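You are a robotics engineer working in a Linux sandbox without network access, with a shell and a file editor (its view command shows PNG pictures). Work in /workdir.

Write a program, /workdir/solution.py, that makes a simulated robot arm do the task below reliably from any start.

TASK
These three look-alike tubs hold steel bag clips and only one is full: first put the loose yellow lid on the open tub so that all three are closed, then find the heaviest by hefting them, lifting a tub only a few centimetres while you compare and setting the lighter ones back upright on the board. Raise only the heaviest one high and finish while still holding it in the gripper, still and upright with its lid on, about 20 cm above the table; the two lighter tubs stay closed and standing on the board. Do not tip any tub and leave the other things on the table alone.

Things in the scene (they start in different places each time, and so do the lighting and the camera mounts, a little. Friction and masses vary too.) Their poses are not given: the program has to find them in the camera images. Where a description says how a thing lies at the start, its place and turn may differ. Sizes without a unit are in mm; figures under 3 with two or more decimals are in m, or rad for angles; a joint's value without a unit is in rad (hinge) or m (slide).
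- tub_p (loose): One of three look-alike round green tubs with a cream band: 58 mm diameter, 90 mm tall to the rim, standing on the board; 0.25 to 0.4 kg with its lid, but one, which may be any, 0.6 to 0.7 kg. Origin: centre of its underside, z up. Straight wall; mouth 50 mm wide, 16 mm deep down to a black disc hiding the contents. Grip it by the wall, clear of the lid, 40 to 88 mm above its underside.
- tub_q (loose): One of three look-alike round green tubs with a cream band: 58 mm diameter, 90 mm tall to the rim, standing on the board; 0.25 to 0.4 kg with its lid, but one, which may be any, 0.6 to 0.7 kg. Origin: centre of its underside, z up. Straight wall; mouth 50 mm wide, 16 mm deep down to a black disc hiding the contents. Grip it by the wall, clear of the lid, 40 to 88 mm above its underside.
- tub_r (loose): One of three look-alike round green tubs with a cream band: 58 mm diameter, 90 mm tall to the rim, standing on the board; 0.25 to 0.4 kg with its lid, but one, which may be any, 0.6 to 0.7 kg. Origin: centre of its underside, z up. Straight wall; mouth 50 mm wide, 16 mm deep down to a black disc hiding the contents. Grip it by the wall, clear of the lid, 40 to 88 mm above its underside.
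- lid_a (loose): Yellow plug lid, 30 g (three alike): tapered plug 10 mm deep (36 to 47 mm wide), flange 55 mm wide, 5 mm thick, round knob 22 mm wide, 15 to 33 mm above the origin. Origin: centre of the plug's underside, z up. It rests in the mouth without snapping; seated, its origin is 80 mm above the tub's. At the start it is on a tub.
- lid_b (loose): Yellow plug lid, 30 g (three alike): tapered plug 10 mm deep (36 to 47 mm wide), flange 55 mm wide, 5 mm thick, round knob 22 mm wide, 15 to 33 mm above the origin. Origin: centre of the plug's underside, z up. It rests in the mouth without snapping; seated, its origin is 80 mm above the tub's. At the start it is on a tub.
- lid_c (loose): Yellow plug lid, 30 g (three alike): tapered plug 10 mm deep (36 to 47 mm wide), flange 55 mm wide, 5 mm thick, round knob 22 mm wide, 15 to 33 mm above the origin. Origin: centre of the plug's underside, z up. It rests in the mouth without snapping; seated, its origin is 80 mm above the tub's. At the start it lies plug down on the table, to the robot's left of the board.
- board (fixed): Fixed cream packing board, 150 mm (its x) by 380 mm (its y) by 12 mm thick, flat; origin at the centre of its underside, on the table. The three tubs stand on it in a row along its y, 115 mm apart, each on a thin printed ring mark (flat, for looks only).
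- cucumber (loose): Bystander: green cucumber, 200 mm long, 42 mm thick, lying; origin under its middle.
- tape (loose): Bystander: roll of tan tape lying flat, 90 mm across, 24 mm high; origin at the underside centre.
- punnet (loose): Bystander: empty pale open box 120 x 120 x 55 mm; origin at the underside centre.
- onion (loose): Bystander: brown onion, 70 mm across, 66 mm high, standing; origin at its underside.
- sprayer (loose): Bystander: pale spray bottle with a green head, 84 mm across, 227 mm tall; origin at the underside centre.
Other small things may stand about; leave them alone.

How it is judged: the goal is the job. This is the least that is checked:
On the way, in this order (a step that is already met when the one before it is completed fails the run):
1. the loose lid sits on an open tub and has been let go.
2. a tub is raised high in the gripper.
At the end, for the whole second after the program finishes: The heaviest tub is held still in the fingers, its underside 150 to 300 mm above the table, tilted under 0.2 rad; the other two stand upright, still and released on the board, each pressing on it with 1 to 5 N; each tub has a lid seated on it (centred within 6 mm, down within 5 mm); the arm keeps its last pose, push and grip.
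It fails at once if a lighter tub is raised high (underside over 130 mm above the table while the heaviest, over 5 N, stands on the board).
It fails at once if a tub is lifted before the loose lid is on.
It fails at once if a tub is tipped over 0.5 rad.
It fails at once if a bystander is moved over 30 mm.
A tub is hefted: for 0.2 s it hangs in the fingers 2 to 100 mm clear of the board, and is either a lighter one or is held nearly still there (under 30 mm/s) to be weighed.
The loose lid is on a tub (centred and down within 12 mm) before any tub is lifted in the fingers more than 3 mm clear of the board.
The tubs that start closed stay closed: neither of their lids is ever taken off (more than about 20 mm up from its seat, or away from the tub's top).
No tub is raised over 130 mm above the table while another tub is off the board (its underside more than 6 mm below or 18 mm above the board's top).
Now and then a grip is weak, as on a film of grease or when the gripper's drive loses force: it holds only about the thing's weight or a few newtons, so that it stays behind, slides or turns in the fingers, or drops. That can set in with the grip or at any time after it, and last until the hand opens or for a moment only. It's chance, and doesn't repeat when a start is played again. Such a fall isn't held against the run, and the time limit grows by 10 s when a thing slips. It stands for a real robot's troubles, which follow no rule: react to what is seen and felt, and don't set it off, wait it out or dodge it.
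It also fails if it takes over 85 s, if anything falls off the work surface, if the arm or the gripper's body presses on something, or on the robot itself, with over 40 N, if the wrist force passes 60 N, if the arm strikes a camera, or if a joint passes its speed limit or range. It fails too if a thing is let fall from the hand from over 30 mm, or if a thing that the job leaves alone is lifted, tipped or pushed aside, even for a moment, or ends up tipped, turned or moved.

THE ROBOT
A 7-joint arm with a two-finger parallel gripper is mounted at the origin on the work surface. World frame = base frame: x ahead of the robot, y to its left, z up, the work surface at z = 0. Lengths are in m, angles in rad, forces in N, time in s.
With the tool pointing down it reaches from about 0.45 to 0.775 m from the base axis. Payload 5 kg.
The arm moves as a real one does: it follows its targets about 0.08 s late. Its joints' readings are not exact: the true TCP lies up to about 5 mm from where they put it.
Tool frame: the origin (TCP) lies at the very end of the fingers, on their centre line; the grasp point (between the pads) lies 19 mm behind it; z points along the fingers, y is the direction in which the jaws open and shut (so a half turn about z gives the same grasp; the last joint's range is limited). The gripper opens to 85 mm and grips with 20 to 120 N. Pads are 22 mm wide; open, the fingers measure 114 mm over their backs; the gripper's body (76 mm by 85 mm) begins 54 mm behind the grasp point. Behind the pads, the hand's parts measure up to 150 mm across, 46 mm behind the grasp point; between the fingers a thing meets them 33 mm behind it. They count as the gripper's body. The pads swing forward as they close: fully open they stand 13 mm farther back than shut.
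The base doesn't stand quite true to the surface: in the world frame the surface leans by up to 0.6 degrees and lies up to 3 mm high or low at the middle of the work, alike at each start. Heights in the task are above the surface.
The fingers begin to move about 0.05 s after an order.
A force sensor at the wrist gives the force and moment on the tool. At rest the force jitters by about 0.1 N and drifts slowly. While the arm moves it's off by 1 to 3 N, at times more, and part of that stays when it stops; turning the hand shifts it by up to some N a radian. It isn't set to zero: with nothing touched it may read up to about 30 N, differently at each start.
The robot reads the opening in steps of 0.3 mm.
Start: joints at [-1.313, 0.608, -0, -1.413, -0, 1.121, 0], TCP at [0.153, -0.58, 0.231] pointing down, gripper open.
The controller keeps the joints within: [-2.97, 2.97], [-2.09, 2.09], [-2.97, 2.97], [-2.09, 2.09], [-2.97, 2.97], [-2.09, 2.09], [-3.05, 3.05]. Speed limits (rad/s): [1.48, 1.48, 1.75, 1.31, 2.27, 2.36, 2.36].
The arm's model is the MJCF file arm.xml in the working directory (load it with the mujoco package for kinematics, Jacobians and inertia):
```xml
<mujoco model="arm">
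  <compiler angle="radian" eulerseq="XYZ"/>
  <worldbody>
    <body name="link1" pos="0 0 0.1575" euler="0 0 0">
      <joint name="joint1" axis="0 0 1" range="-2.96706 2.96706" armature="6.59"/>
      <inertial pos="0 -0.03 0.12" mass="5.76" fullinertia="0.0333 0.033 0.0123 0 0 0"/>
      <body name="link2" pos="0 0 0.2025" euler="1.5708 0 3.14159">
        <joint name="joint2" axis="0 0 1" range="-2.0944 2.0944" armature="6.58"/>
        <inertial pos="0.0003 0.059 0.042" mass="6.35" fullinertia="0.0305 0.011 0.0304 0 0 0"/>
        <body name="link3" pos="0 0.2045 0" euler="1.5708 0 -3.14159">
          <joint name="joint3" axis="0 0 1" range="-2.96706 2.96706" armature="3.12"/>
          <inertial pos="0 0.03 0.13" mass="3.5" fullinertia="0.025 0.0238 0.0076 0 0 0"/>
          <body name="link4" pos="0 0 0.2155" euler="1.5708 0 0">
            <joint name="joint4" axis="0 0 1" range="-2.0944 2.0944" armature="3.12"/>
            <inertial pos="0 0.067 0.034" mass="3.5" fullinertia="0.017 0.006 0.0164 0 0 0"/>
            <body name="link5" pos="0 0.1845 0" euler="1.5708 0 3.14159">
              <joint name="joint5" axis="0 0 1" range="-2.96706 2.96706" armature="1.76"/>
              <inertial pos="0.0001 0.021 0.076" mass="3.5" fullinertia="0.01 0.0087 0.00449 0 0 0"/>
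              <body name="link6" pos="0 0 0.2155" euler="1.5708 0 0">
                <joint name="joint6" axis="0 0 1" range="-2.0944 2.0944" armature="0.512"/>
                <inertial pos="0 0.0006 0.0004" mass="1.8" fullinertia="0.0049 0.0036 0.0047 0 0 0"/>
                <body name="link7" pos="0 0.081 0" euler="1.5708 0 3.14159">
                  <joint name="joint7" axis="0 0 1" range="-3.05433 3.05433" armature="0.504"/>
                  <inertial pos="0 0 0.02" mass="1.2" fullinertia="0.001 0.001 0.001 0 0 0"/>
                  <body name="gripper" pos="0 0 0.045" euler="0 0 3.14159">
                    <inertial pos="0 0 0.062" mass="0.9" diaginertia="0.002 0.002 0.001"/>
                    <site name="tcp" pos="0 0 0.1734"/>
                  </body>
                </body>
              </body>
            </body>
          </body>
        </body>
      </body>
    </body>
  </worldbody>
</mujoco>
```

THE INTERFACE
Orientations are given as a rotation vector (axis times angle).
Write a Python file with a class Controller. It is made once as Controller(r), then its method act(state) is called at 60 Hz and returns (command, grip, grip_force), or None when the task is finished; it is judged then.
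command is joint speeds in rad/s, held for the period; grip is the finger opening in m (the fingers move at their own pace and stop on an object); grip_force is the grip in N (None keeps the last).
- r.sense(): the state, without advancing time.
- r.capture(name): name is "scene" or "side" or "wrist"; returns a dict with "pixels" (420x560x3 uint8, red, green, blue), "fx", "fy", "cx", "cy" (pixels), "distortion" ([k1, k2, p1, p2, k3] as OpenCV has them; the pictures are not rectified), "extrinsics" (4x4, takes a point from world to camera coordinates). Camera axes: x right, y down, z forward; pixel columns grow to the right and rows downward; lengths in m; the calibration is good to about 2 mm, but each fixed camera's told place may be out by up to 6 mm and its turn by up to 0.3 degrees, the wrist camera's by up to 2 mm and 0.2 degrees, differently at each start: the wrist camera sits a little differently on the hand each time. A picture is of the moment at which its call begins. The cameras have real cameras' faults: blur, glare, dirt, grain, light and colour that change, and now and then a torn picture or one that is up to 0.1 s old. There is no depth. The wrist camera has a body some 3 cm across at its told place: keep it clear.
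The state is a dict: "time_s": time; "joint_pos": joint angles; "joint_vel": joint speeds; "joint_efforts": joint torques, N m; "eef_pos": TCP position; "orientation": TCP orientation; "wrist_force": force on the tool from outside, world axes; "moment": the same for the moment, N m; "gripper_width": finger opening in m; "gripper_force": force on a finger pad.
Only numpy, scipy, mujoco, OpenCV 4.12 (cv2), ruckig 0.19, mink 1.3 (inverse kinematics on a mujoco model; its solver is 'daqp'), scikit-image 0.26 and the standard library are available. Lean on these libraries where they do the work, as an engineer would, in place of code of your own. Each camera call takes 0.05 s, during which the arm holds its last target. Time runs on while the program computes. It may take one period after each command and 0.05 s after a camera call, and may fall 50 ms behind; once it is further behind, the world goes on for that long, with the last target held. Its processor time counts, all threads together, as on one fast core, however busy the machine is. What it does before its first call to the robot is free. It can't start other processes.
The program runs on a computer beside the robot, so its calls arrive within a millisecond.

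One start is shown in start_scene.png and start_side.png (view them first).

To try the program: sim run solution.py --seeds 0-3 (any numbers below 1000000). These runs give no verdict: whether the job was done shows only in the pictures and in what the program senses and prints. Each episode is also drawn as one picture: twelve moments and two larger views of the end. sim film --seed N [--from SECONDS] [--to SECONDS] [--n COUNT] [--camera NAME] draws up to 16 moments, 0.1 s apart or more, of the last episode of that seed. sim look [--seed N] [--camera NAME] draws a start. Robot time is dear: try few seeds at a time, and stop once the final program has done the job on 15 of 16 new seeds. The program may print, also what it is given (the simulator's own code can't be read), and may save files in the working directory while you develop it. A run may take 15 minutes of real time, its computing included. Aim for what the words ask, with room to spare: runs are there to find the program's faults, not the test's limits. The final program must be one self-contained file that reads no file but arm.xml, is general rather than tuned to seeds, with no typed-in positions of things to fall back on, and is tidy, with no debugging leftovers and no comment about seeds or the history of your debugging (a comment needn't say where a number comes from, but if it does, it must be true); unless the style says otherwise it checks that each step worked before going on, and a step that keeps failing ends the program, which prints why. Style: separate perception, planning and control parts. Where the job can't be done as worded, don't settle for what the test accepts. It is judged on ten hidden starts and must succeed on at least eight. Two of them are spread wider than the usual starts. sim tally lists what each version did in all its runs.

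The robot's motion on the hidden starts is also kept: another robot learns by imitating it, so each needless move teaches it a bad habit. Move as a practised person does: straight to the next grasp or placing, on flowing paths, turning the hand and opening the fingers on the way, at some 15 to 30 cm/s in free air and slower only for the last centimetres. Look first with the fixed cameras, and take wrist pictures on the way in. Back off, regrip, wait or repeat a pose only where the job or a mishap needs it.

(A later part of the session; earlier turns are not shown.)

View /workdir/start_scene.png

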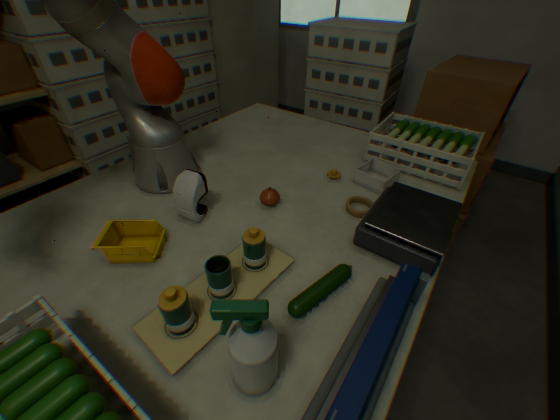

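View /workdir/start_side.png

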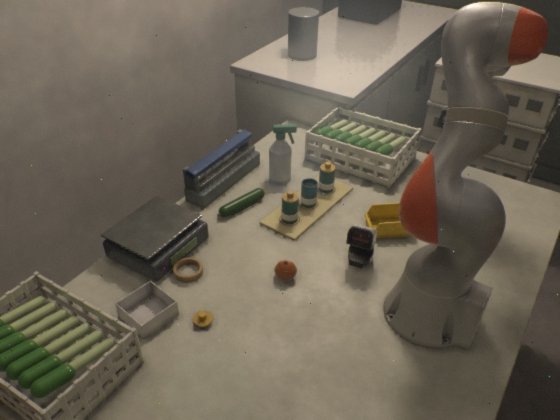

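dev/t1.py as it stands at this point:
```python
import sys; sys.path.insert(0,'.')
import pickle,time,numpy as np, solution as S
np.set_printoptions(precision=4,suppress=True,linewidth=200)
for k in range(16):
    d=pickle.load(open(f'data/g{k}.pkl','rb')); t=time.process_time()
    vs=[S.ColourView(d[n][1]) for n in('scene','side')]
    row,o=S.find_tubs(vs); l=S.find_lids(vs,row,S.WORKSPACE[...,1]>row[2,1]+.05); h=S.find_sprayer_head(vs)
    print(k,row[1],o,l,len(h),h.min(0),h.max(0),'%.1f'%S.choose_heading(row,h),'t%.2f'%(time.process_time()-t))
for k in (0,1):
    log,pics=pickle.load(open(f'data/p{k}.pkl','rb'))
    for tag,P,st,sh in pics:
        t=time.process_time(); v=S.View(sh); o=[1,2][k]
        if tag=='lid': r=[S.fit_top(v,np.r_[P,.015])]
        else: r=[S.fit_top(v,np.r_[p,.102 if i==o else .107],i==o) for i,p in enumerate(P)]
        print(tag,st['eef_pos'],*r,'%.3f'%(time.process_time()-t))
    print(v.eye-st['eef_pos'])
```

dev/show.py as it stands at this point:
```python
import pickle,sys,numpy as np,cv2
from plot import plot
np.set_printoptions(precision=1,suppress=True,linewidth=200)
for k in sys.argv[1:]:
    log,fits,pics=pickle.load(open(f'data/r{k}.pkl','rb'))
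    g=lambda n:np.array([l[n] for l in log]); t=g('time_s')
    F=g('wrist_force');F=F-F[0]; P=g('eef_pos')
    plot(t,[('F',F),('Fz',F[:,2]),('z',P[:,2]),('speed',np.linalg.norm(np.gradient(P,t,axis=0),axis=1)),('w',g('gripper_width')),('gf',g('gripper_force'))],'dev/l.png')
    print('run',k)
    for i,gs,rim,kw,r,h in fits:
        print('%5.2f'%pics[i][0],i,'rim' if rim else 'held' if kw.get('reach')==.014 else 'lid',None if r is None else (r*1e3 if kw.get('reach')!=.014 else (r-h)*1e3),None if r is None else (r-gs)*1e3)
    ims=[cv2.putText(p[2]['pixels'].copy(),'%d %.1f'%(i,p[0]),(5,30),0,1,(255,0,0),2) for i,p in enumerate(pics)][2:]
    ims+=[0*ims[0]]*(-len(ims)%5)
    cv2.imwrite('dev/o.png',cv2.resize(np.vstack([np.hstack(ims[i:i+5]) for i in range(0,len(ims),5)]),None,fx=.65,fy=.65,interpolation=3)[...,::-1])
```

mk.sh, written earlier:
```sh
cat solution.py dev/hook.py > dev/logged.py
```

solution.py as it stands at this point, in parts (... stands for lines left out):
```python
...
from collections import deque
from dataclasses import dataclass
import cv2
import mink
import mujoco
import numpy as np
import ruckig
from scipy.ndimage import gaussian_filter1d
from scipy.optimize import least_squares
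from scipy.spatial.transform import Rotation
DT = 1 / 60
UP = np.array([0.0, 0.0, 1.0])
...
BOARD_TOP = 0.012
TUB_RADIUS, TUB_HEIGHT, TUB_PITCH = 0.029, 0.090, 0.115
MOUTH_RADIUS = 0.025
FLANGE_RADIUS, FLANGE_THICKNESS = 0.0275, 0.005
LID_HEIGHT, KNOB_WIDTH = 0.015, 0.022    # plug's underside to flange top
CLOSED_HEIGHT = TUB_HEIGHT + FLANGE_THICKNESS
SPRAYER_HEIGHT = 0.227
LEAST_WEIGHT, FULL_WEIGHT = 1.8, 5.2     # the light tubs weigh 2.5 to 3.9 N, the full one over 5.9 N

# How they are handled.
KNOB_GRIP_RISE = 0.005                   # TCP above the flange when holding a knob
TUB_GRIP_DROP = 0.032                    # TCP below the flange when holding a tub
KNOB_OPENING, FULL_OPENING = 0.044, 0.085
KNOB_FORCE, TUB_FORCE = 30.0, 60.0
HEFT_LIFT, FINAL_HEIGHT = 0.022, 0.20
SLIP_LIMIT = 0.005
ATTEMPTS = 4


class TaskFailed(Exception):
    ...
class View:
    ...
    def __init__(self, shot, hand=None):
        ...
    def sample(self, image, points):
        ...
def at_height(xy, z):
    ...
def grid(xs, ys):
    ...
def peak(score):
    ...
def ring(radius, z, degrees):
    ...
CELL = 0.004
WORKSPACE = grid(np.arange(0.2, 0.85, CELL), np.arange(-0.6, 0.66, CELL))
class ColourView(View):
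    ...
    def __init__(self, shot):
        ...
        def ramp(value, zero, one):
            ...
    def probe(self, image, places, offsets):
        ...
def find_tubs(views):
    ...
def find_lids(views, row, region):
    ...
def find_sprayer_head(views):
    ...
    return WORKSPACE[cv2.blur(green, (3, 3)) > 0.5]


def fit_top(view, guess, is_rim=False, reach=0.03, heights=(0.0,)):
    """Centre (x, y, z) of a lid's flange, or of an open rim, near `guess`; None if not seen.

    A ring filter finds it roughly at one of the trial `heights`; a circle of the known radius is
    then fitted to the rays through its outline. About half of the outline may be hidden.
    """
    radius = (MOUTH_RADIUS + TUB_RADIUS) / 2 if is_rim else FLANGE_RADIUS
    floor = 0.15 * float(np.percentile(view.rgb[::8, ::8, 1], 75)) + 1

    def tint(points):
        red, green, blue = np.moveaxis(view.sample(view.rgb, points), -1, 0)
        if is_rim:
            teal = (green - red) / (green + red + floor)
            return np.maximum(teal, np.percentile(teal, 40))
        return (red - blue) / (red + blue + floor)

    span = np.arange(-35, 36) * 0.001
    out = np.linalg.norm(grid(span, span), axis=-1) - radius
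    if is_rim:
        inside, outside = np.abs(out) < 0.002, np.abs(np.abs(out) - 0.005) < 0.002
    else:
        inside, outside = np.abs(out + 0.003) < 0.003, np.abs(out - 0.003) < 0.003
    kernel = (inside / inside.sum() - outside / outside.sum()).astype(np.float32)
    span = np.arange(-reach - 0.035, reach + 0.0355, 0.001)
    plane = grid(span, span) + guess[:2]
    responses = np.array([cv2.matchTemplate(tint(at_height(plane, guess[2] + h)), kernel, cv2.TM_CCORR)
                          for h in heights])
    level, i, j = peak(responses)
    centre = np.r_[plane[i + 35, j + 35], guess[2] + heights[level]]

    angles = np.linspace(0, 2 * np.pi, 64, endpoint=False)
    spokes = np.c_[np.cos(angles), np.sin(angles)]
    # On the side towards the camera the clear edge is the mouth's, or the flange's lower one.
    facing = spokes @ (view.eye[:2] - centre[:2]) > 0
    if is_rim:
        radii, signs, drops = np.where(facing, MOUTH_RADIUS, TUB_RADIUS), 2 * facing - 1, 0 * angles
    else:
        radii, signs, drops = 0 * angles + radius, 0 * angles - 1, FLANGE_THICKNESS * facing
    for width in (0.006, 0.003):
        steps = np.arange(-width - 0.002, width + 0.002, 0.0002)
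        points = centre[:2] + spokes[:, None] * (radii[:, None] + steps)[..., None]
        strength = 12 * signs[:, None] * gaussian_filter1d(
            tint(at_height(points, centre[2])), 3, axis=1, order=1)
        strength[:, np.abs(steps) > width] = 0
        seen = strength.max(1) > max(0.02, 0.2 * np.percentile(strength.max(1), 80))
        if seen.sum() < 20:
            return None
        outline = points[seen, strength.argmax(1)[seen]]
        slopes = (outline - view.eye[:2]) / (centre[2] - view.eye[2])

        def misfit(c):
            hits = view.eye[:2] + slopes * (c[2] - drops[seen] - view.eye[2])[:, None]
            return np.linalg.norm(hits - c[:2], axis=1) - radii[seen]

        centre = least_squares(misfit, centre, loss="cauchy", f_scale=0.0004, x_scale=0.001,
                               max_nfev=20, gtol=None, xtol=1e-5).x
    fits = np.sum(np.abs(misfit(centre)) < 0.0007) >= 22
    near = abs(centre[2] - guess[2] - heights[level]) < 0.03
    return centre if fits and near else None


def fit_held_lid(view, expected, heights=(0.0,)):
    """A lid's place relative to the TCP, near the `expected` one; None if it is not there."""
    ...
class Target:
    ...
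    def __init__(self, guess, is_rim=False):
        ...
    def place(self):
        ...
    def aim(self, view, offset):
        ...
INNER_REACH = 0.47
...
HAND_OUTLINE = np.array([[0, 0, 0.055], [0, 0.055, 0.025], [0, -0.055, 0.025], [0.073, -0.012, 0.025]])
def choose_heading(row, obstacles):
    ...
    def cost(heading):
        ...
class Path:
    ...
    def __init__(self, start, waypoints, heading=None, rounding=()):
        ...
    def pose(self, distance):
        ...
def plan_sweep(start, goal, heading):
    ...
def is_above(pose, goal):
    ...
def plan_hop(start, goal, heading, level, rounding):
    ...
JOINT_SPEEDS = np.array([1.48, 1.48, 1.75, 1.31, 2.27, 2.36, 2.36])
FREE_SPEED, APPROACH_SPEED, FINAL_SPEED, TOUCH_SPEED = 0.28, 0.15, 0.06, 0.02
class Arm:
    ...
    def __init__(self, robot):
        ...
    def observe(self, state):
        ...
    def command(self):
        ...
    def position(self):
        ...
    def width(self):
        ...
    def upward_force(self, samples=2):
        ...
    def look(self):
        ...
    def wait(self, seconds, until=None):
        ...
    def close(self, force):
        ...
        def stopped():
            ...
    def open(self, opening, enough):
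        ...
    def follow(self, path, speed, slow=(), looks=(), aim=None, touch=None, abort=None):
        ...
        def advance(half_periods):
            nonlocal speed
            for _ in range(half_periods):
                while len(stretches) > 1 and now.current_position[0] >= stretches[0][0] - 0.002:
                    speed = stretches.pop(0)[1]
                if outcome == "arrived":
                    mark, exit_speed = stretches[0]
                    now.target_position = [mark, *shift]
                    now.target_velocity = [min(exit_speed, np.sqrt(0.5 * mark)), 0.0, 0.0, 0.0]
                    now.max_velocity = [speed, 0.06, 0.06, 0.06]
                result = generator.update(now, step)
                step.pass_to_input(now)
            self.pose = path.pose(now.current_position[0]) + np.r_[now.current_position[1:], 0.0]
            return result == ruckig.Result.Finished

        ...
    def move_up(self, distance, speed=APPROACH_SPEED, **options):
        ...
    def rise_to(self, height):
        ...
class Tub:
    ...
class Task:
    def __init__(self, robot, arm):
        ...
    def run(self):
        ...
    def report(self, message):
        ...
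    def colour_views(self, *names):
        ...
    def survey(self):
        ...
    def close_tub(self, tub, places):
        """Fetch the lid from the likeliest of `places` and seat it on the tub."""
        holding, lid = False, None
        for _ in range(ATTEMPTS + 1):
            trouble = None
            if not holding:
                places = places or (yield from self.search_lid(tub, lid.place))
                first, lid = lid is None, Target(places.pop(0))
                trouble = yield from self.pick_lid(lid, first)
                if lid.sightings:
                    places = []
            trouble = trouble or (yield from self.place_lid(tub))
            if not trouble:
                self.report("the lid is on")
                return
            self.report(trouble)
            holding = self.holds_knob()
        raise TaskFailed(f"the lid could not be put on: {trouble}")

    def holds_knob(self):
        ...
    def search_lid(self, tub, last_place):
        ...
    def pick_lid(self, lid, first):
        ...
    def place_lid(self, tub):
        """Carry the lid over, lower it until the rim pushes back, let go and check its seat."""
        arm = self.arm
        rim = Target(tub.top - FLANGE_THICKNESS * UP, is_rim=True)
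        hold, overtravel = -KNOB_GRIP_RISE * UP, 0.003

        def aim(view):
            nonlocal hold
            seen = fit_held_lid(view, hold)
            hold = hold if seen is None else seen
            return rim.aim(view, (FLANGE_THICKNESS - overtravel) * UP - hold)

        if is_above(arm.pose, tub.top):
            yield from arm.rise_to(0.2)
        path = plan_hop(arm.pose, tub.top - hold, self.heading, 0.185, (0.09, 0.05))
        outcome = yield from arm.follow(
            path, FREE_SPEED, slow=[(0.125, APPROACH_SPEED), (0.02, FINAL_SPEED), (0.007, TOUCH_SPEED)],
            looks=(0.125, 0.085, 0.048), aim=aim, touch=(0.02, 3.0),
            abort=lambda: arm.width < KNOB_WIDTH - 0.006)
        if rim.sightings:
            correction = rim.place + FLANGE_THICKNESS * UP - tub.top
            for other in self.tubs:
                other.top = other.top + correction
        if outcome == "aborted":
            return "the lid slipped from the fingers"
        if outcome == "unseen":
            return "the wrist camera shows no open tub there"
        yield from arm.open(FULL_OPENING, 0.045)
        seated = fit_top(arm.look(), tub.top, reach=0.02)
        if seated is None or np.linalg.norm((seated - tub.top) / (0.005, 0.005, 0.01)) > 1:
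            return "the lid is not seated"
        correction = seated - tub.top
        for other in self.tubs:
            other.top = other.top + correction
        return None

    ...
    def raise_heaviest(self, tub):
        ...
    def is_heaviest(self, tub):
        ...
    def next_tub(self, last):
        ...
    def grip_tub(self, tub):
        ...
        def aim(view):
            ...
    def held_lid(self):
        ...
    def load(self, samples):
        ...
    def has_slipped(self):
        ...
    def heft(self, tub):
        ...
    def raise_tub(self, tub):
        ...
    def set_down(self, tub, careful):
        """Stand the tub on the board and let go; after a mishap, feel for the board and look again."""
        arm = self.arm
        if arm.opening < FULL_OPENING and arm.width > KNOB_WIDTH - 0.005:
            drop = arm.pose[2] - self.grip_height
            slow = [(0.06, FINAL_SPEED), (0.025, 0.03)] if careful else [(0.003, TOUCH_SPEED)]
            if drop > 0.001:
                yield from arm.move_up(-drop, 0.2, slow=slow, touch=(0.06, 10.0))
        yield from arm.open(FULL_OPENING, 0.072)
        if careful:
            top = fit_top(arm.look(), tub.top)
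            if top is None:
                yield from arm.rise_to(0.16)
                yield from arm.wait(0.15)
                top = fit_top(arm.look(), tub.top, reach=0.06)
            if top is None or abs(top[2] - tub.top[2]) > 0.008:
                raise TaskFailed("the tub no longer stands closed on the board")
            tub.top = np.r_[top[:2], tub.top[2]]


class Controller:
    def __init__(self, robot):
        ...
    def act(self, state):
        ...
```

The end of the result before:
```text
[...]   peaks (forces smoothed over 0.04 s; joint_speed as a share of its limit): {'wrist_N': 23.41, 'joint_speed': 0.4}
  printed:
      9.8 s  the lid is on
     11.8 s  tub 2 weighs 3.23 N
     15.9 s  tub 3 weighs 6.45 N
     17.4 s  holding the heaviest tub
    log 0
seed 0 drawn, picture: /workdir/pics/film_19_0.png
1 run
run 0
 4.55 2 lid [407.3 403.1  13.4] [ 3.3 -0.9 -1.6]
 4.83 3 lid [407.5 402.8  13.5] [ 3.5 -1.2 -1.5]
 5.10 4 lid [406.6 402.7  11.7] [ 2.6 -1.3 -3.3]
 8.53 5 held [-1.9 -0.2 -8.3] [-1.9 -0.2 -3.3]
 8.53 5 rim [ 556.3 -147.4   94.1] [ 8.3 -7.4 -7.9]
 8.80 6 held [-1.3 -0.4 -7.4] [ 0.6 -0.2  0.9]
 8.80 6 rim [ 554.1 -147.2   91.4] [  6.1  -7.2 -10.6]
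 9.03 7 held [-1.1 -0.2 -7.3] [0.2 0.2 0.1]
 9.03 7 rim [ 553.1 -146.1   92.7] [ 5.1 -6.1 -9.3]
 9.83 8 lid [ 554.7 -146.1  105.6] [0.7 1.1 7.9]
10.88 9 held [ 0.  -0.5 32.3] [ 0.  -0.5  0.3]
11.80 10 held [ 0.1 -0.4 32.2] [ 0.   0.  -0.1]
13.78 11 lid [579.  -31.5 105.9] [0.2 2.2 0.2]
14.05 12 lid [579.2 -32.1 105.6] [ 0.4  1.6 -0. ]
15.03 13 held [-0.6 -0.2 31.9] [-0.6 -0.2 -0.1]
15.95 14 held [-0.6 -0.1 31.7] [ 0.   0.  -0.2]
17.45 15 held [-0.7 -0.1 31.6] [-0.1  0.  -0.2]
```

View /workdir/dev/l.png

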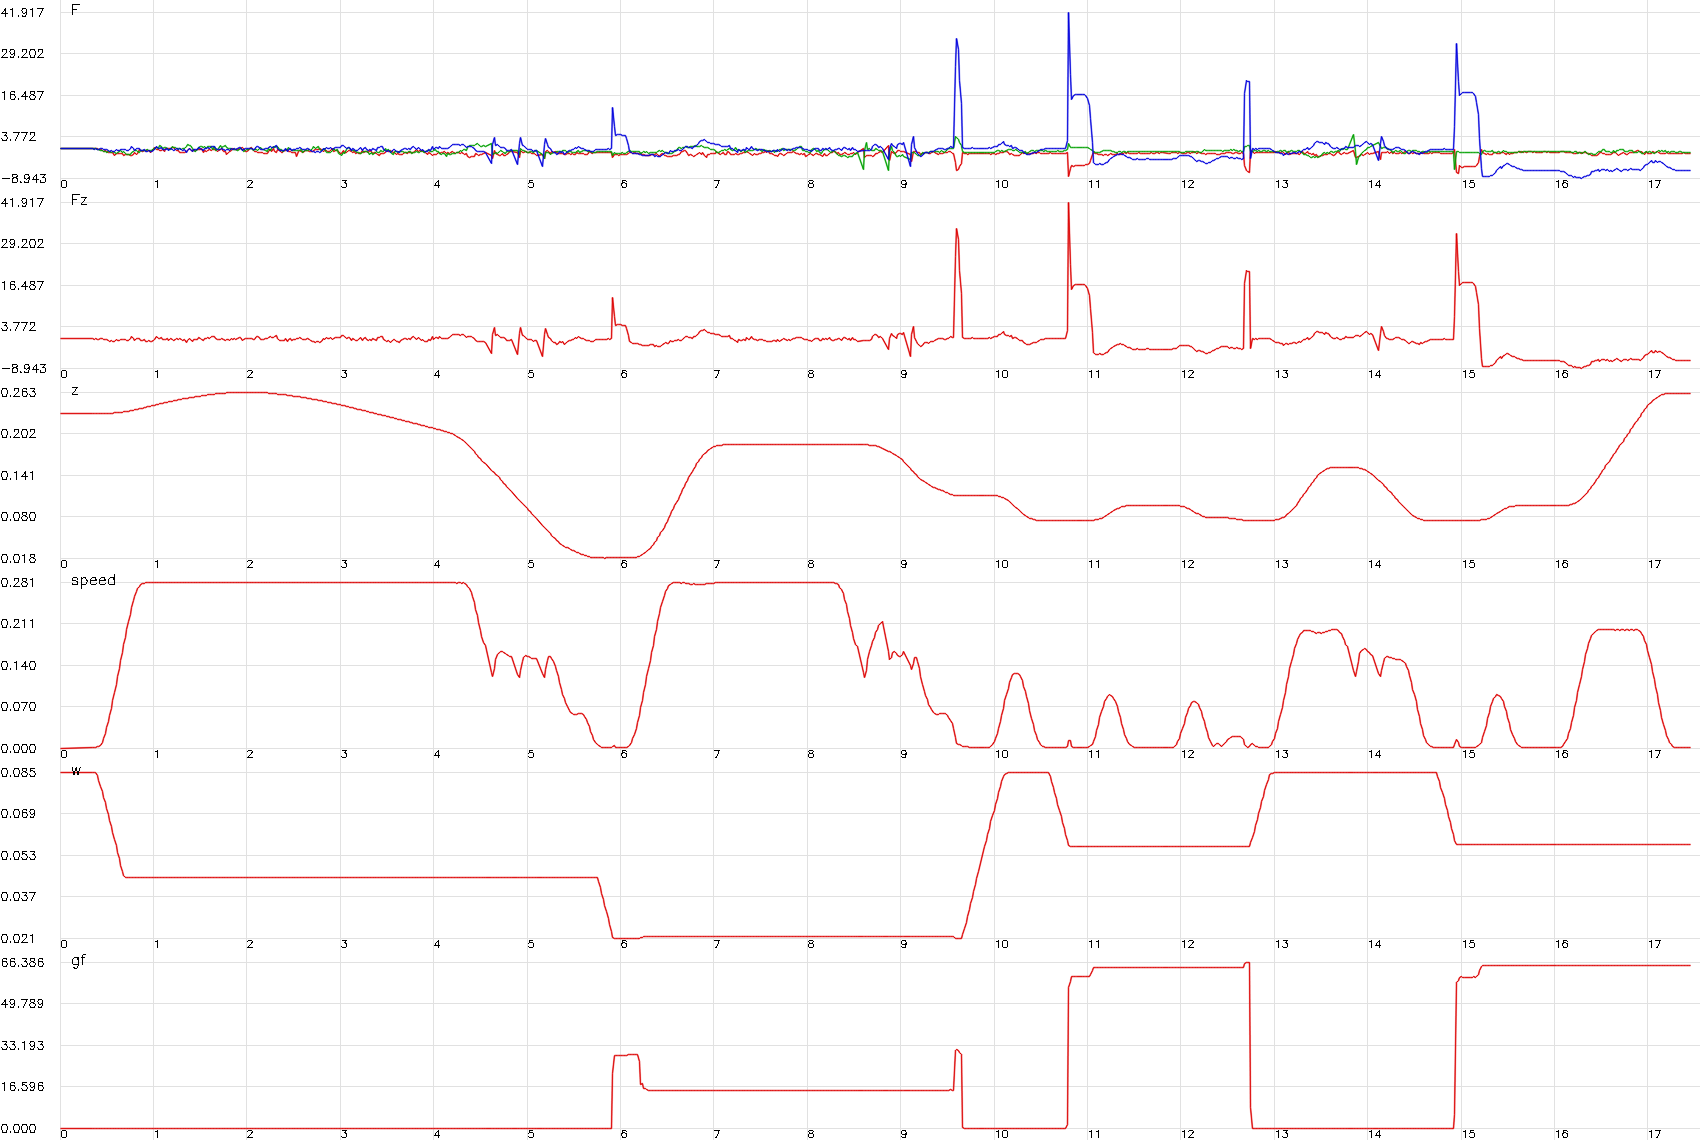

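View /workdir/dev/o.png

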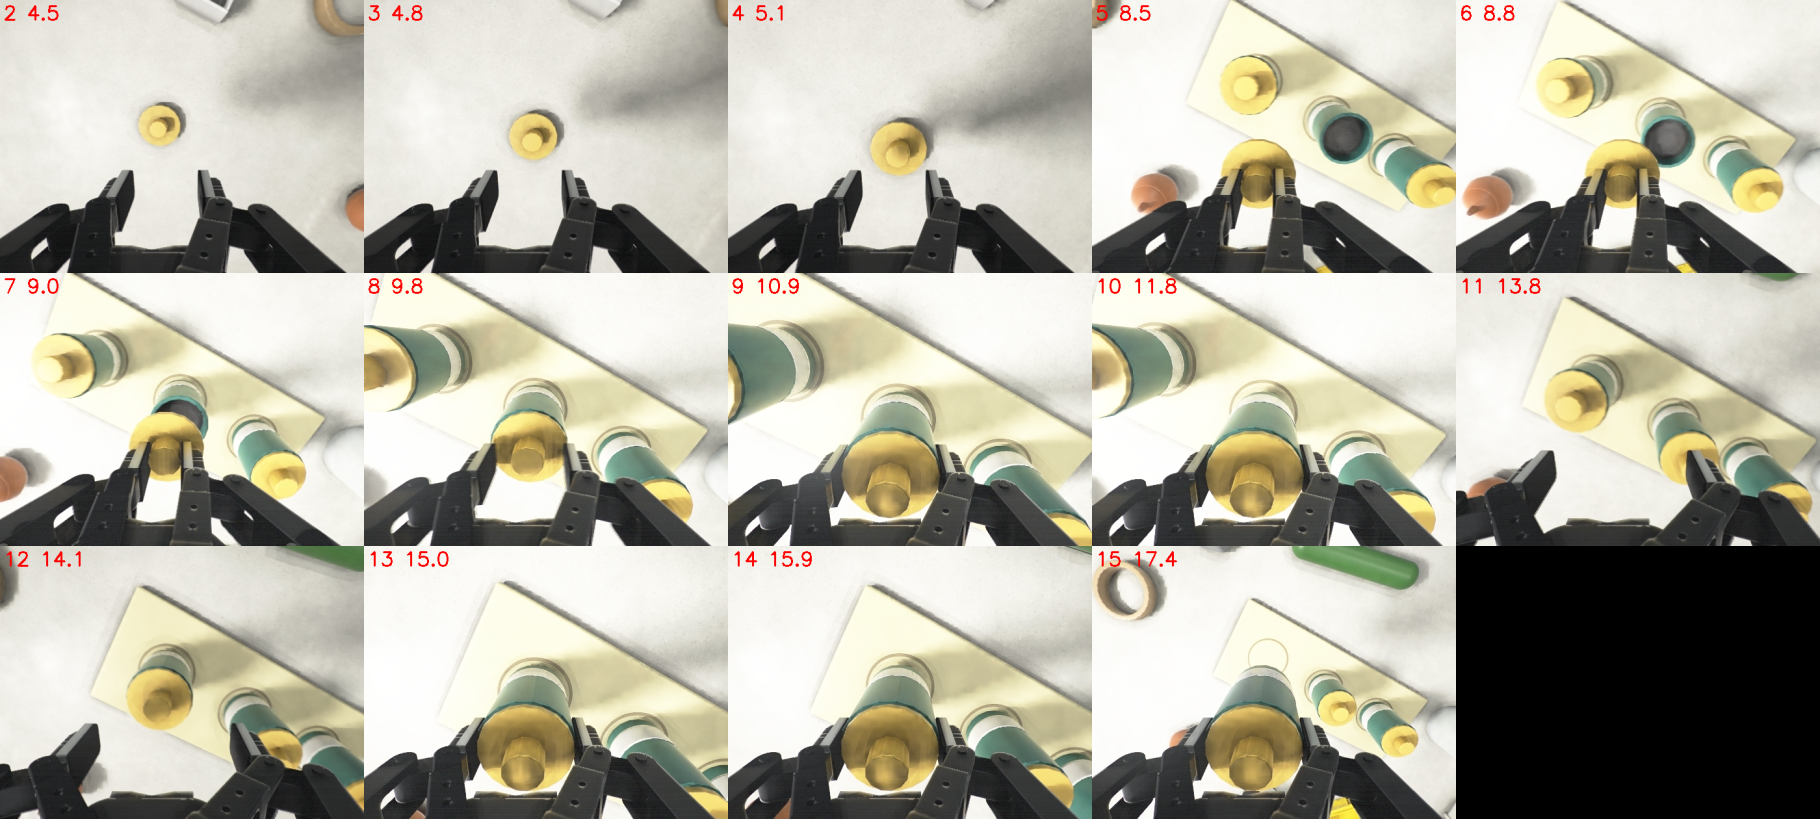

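```bash
cd /workdir; head -9 dev/ed.py > dev/edlib.py; sed -i '9d' dev/edlib.py; tail -3 dev/edlib.py; cat dev/edlib.py - > dev/ed2.py <<'E'
rep('''        def misfit(c):
            hits = view.eye[:2] + slopes * (c[2] - drops[seen] - view.eye[2])[:, None]
''','''        def misfit(c):
            z = guess[2] if is_rim else c[2]
            hits = view.eye[:2] + slopes * (z - drops[seen] - view.eye[2])[:, None]
''')
rep('''        centre = least_squares(misfit, centre, loss="cauchy", f_scale=0.0004, x_scale=0.001,
                               max_nfev=20, gtol=None, xtol=1e-5).x
    fits = np.sum(np.abs(misfit(centre)) < 0.0007) >= 22
''','''        free = slice(2 if is_rim else 3)
        centre[free] = least_squares(misfit, centre[free], loss="cauchy", f_scale=tolerance / 2,
                                     x_scale=0.001, max_nfev=20, gtol=None, xtol=1e-5).x
    fits = np.sum(np.abs(misfit(centre)) < tolerance) >= 20
''')
rep("    floor = 0.15 *","    tolerance = 0.0015 if is_rim else 0.0008\n    floor = 0.15 *")
rep('''About half of the outline may be hidden.
''','''About half of the outline may be hidden. A rim is
    too thin to give its own depth, so it keeps the height of `guess`.
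''')
rep("teal = (green - red) / (green + red + floor)","teal = (green - red) / (6 * floor)")
rep("KNOB_GRIP_RISE = 0.005","KNOB_GRIP_RISE = 0.004")
rep("30.0, 60.0","25.0, 40.0")
rep("stretches[0][0] - 0.002","stretches[0][0] - 1e-6")
rep('''        hold, overtravel = -KNOB_GRIP_RISE * UP, 0.003
''','''        beside = Target(self.tubs[2 if tub is self.tubs[1] else 1].top)
        hold, overtravel = -KNOB_GRIP_RISE * UP, 0.005
''')
rep('''            return rim.aim(view, (FLANGE_THICKNESS - overtravel) * UP - hold)
''','''            beside.aim(view, 0.0)
            if abs(beside.place[2] - tub.top[2]) < 0.012:
                rim.guess[2] = beside.place[2] - FLANGE_THICKNESS
            return rim.aim(view, (FLANGE_THICKNESS - overtravel) * UP - hold)
''')
rep("(0.02, FINAL_SPEED), (0.007, TOUCH_SPEED)]","(0.022, FINAL_SPEED), (0.01, TOUCH_SPEED)]")
rep("looks=(0.125, 0.085, 0.048), aim=aim, touch=(0.02, 3.0)","looks=(0.125, 0.088, 0.052), aim=aim, touch=(0.02, 2.5)")
rep('''            correction = rim.place + FLANGE_THICKNESS * UP - tub.top
            for other in self.tubs:
                other.top = other.top + correction
''','''            self.shift_row(rim.place + FLANGE_THICKNESS * UP - tub.top)
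''')
rep('''        correction = seated - tub.top
        for other in self.tubs:
            other.top = other.top + correction
''','''        self.shift_row(seated - tub.top)
''')
rep('''                if lid.sightings:
                    places = []
''','''                if lid.sightings:
                    places = []
                    if first:            # the lid has shown how high the table lies
                        self.shift_row((lid.place[2] - LID_HEIGHT) * UP)
''')
rep('''    # The lid
''','''    def shift_row(self, correction):
        for tub in self.tubs:
            tub.top = tub.top + correction

    # The lid
''')
rep('''            drop = arm.pose[2] - self.grip_height
            slow = [(0.06, FINAL_SPEED), (0.025, 0.03)] if careful else [(0.003, TOUCH_SPEED)]
''','''            drop = arm.pose[2] - self.grip_height - 0.0004
            slow = [(0.06, FINAL_SPEED), (0.025, 0.03)] if careful else []
''')
open('solution.py','w').write(s)
E
python dev/ed2.py; python dev/t1.py | grep -E '^(open|tub)'; sh dev/mk.sh; sim run dev/logged.py --seeds 1-4; python dev/show.py 1 2 3 4
```

View /workdir/dev/l.png

```text
def between(a,b,new):
    global s
    i=s.index(a); j=s.index(b,i); s=s[:i]+new+s[j:]
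open [0.56   0.0929 0.2   ] None [ 0.5599 -0.1447  0.102 ] [ 0.5805 -0.0324  0.1005] 0.020
open [ 0.5602 -0.0842  0.2   ] [ 0.532  -0.2618  0.0987] [ 0.5584 -0.1425  0.102 ] [ 0.5791 -0.0314  0.1042] 0.023
open [ 0.5484 -0.1405  0.2   ] [ 0.5327 -0.2592  0.1031] [ 0.5566 -0.1442  0.102 ] [ 0.5785 -0.03    0.106 ] 0.020
open [ 0.5479 -0.142   0.1507] [ 0.5321 -0.2601  0.1035] [ 0.5564 -0.1445  0.102 ] [ 0.5782 -0.0298  0.1066] 0.020
tub [ 0.5604 -0.0994  0.15  ] [ 0.5315 -0.2626  0.1019] [ 0.5568 -0.1448  0.102 ] [ 0.5786 -0.0303  0.1057] 0.022
tub [ 0.5714 -0.0432  0.15  ] None [ 0.5575 -0.1447  0.102 ] [ 0.5792 -0.0313  0.1055] 0.016
tub [ 0.5731 -0.0303  0.15  ] None [ 0.5581 -0.1446  0.102 ] [ 0.5791 -0.0313  0.1048] 0.018
open [0.5226 0.1988 0.2   ] None [0.4902 0.0165 0.0974] [0.4685 0.1358 0.102 ] 0.018
open [0.48   0.1466 0.2   ] None [0.4916 0.0211 0.1012] [0.4688 0.1363 0.102 ] 0.018
open [0.4652 0.131  0.2   ] None [0.4922 0.0223 0.1027] [0.4685 0.1363 0.102 ] 0.022
open [0.4646 0.1306 0.1507] None [0.4919 0.0218 0.103 ] [0.4686 0.1361 0.102 ] 0.017
tub [0.4948 0.0483 0.15  ] [ 0.5147 -0.0926  0.1023] [0.4901 0.0227 0.1028] [0.4666 0.1361 0.102 ] 0.021
tub [ 0.5113 -0.0666  0.15  ] [ 0.5132 -0.0906  0.1039] [0.4889 0.023  0.1061] None 0.021
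tub [ 0.5113 -0.0936  0.15  ] [ 0.5132 -0.0905  0.1047] [0.4877 0.0255 0.1034] None 0.018
seed 1: ran (21.62 s, 0.2 s of it while the program computed)
  peaks (forces smoothed over 0.04 s; joint_speed as a share of its limit): {'wrist_N': 17.37, 'joint_speed': 0.66}
  printed:
      4.8 s  the fingers did not close on the knob
      9.1 s  the lid is on
     11.2 s  tub 3 weighs 3.38 N
     15.0 s  tub 2 weighs 3.02 N
     18.8 s  tub 1 weighs 6.50 N
     20.3 s  holding the heaviest tub
    log 1
seed 2: stopped at 13.93 s: the force at the wrist passed 60 N (13.93 s, 0.39 s of it while the program computed)
  peaks (forces smoothed over 0.04 s; joint_speed as a share of its limit): {'wrist_N': 78.14, 'joint_speed': 0.58}
  printed:
      7.3 s  the lid is not seated
     11.0 s  the lid is not seated
     12.4 s  the fingers did not close on the knob
seed 3: stopped at 10.07 s: the force at the wrist passed 60 N (10.07 s, 0.23 s of it while the program computed)
  peaks (forces smoothed over 0.04 s; joint_speed as a share of its limit): {'wrist_N': 83.36, 'joint_speed': 0.41}
  printed:
      8.4 s  the lid is not seated
seed 4: stopped at 13.89 s: the force at the wrist passed 60 N (13.89 s, 0.12 s of it while the program computed)
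  peaks (forces smoothed over 0.04 s; joint_speed as a share of its limit): {'wrist_N': 81.91, 'joint_speed': 0.44}
  printed:
      7.9 s  the lid is not seated
      9.6 s  the fingers did not close on the knob
     12.3 s  the fingers did not close on the knob
seed 1 drawn, picture: /workdir/pics/film_23_1.png
seed 2 drawn, picture: /workdir/pics/film_23_2.png
seed 3 drawn, picture: /workdir/pics/film_23_3.png
seed 4 drawn, picture: /workdir/pics/film_23_4.png
4 run
run 1
 5.25 2 lid None None
 5.25 2 lid [596.9 329.3  13.8] [ 4.9  9.3 -1.2]
 5.48 3 lid [597.  329.2  13.9] [ 0.1 -0.   0.1]
 5.85 4 lid [597.  328.9  13.9] [ 0.1 -0.4  0.2]
 6.12 5 lid [596.7 328.6  13.8] [-0.2 -0.7  0. ]
 8.08 6 held [ -1.6   2.6 -18. ] [ -1.6   2.6 -14. ]
 8.08 6 lid [490.9  18.1  99.1] [ 2.9  2.1 -7.9]
 8.08 6 rim [465.5 134.7  94.1] [1.4 6.2 0. ]
 8.33 7 held [ -1.1   2.  -16.9] [ 0.6 -0.6  1.1]
 8.33 7 lid [491.5  19.9 100.3] [ 3.5  3.9 -6.7]
 8.33 7 rim [466.1 135.5  95.3] [2. 7. 0.]
 8.57 8 held [ -1.2   2.3 -17.3] [-0.1  0.3 -0.4]
 8.57 8 lid [491.7  21.3 102. ] [ 3.7  5.3 -5. ]
 8.57 8 rim [466.3 136.2  95.3] [2.2 7.7 0. ]
 9.07 9 lid [466.9 135.4 104.2] [ 0.8 -0.   3.9]
10.27 10 held [-0.2  2.  32.7] [-0.2  2.   0.7]
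11.18 11 held [-0.4  2.  32.3] [-0.1  0.  -0.3]
12.82 12 lid [490.7  22.5 103.1] [-0.1 -0.4 -1.1]
13.08 13 lid [490.4  22.8 104.2] [-0.4 -0.1 -0. ]
14.07 14 held [-1.2  2.3 32.3] [-1.2  2.3  0.3]
14.98 15 held [-1.1  2.2 32.3] [ 0.2 -0.1  0. ]
16.60 16 lid [513.9 -90.9 104.1] [-0.8 -1.3 -0. ]
16.87 17 lid [513.1 -90.5 104.5] [-1.6 -1.   0.3]
17.85 18 held [-0.7  2.2 33.3] [-0.7  2.2  1.3]
18.77 19 held [-0.5  2.4 29.8] [ 0.2  0.2 -3.5]
20.27 20 held [-0.8  2.2 29.5] [-0.1  0.  -3.8]
Traceback (most recent call last):
  File "/workdir/dev/show.py", line 5, in <module>
    log,fits,pics=pickle.load(open(f'data/r{k}.pkl','rb'))
                              ~~~~^^^^^^^^^^^^^^^^^^^^^^^
FileNotFoundError: [Errno 2] No such file or directory: 'data/r2.pkl'
```

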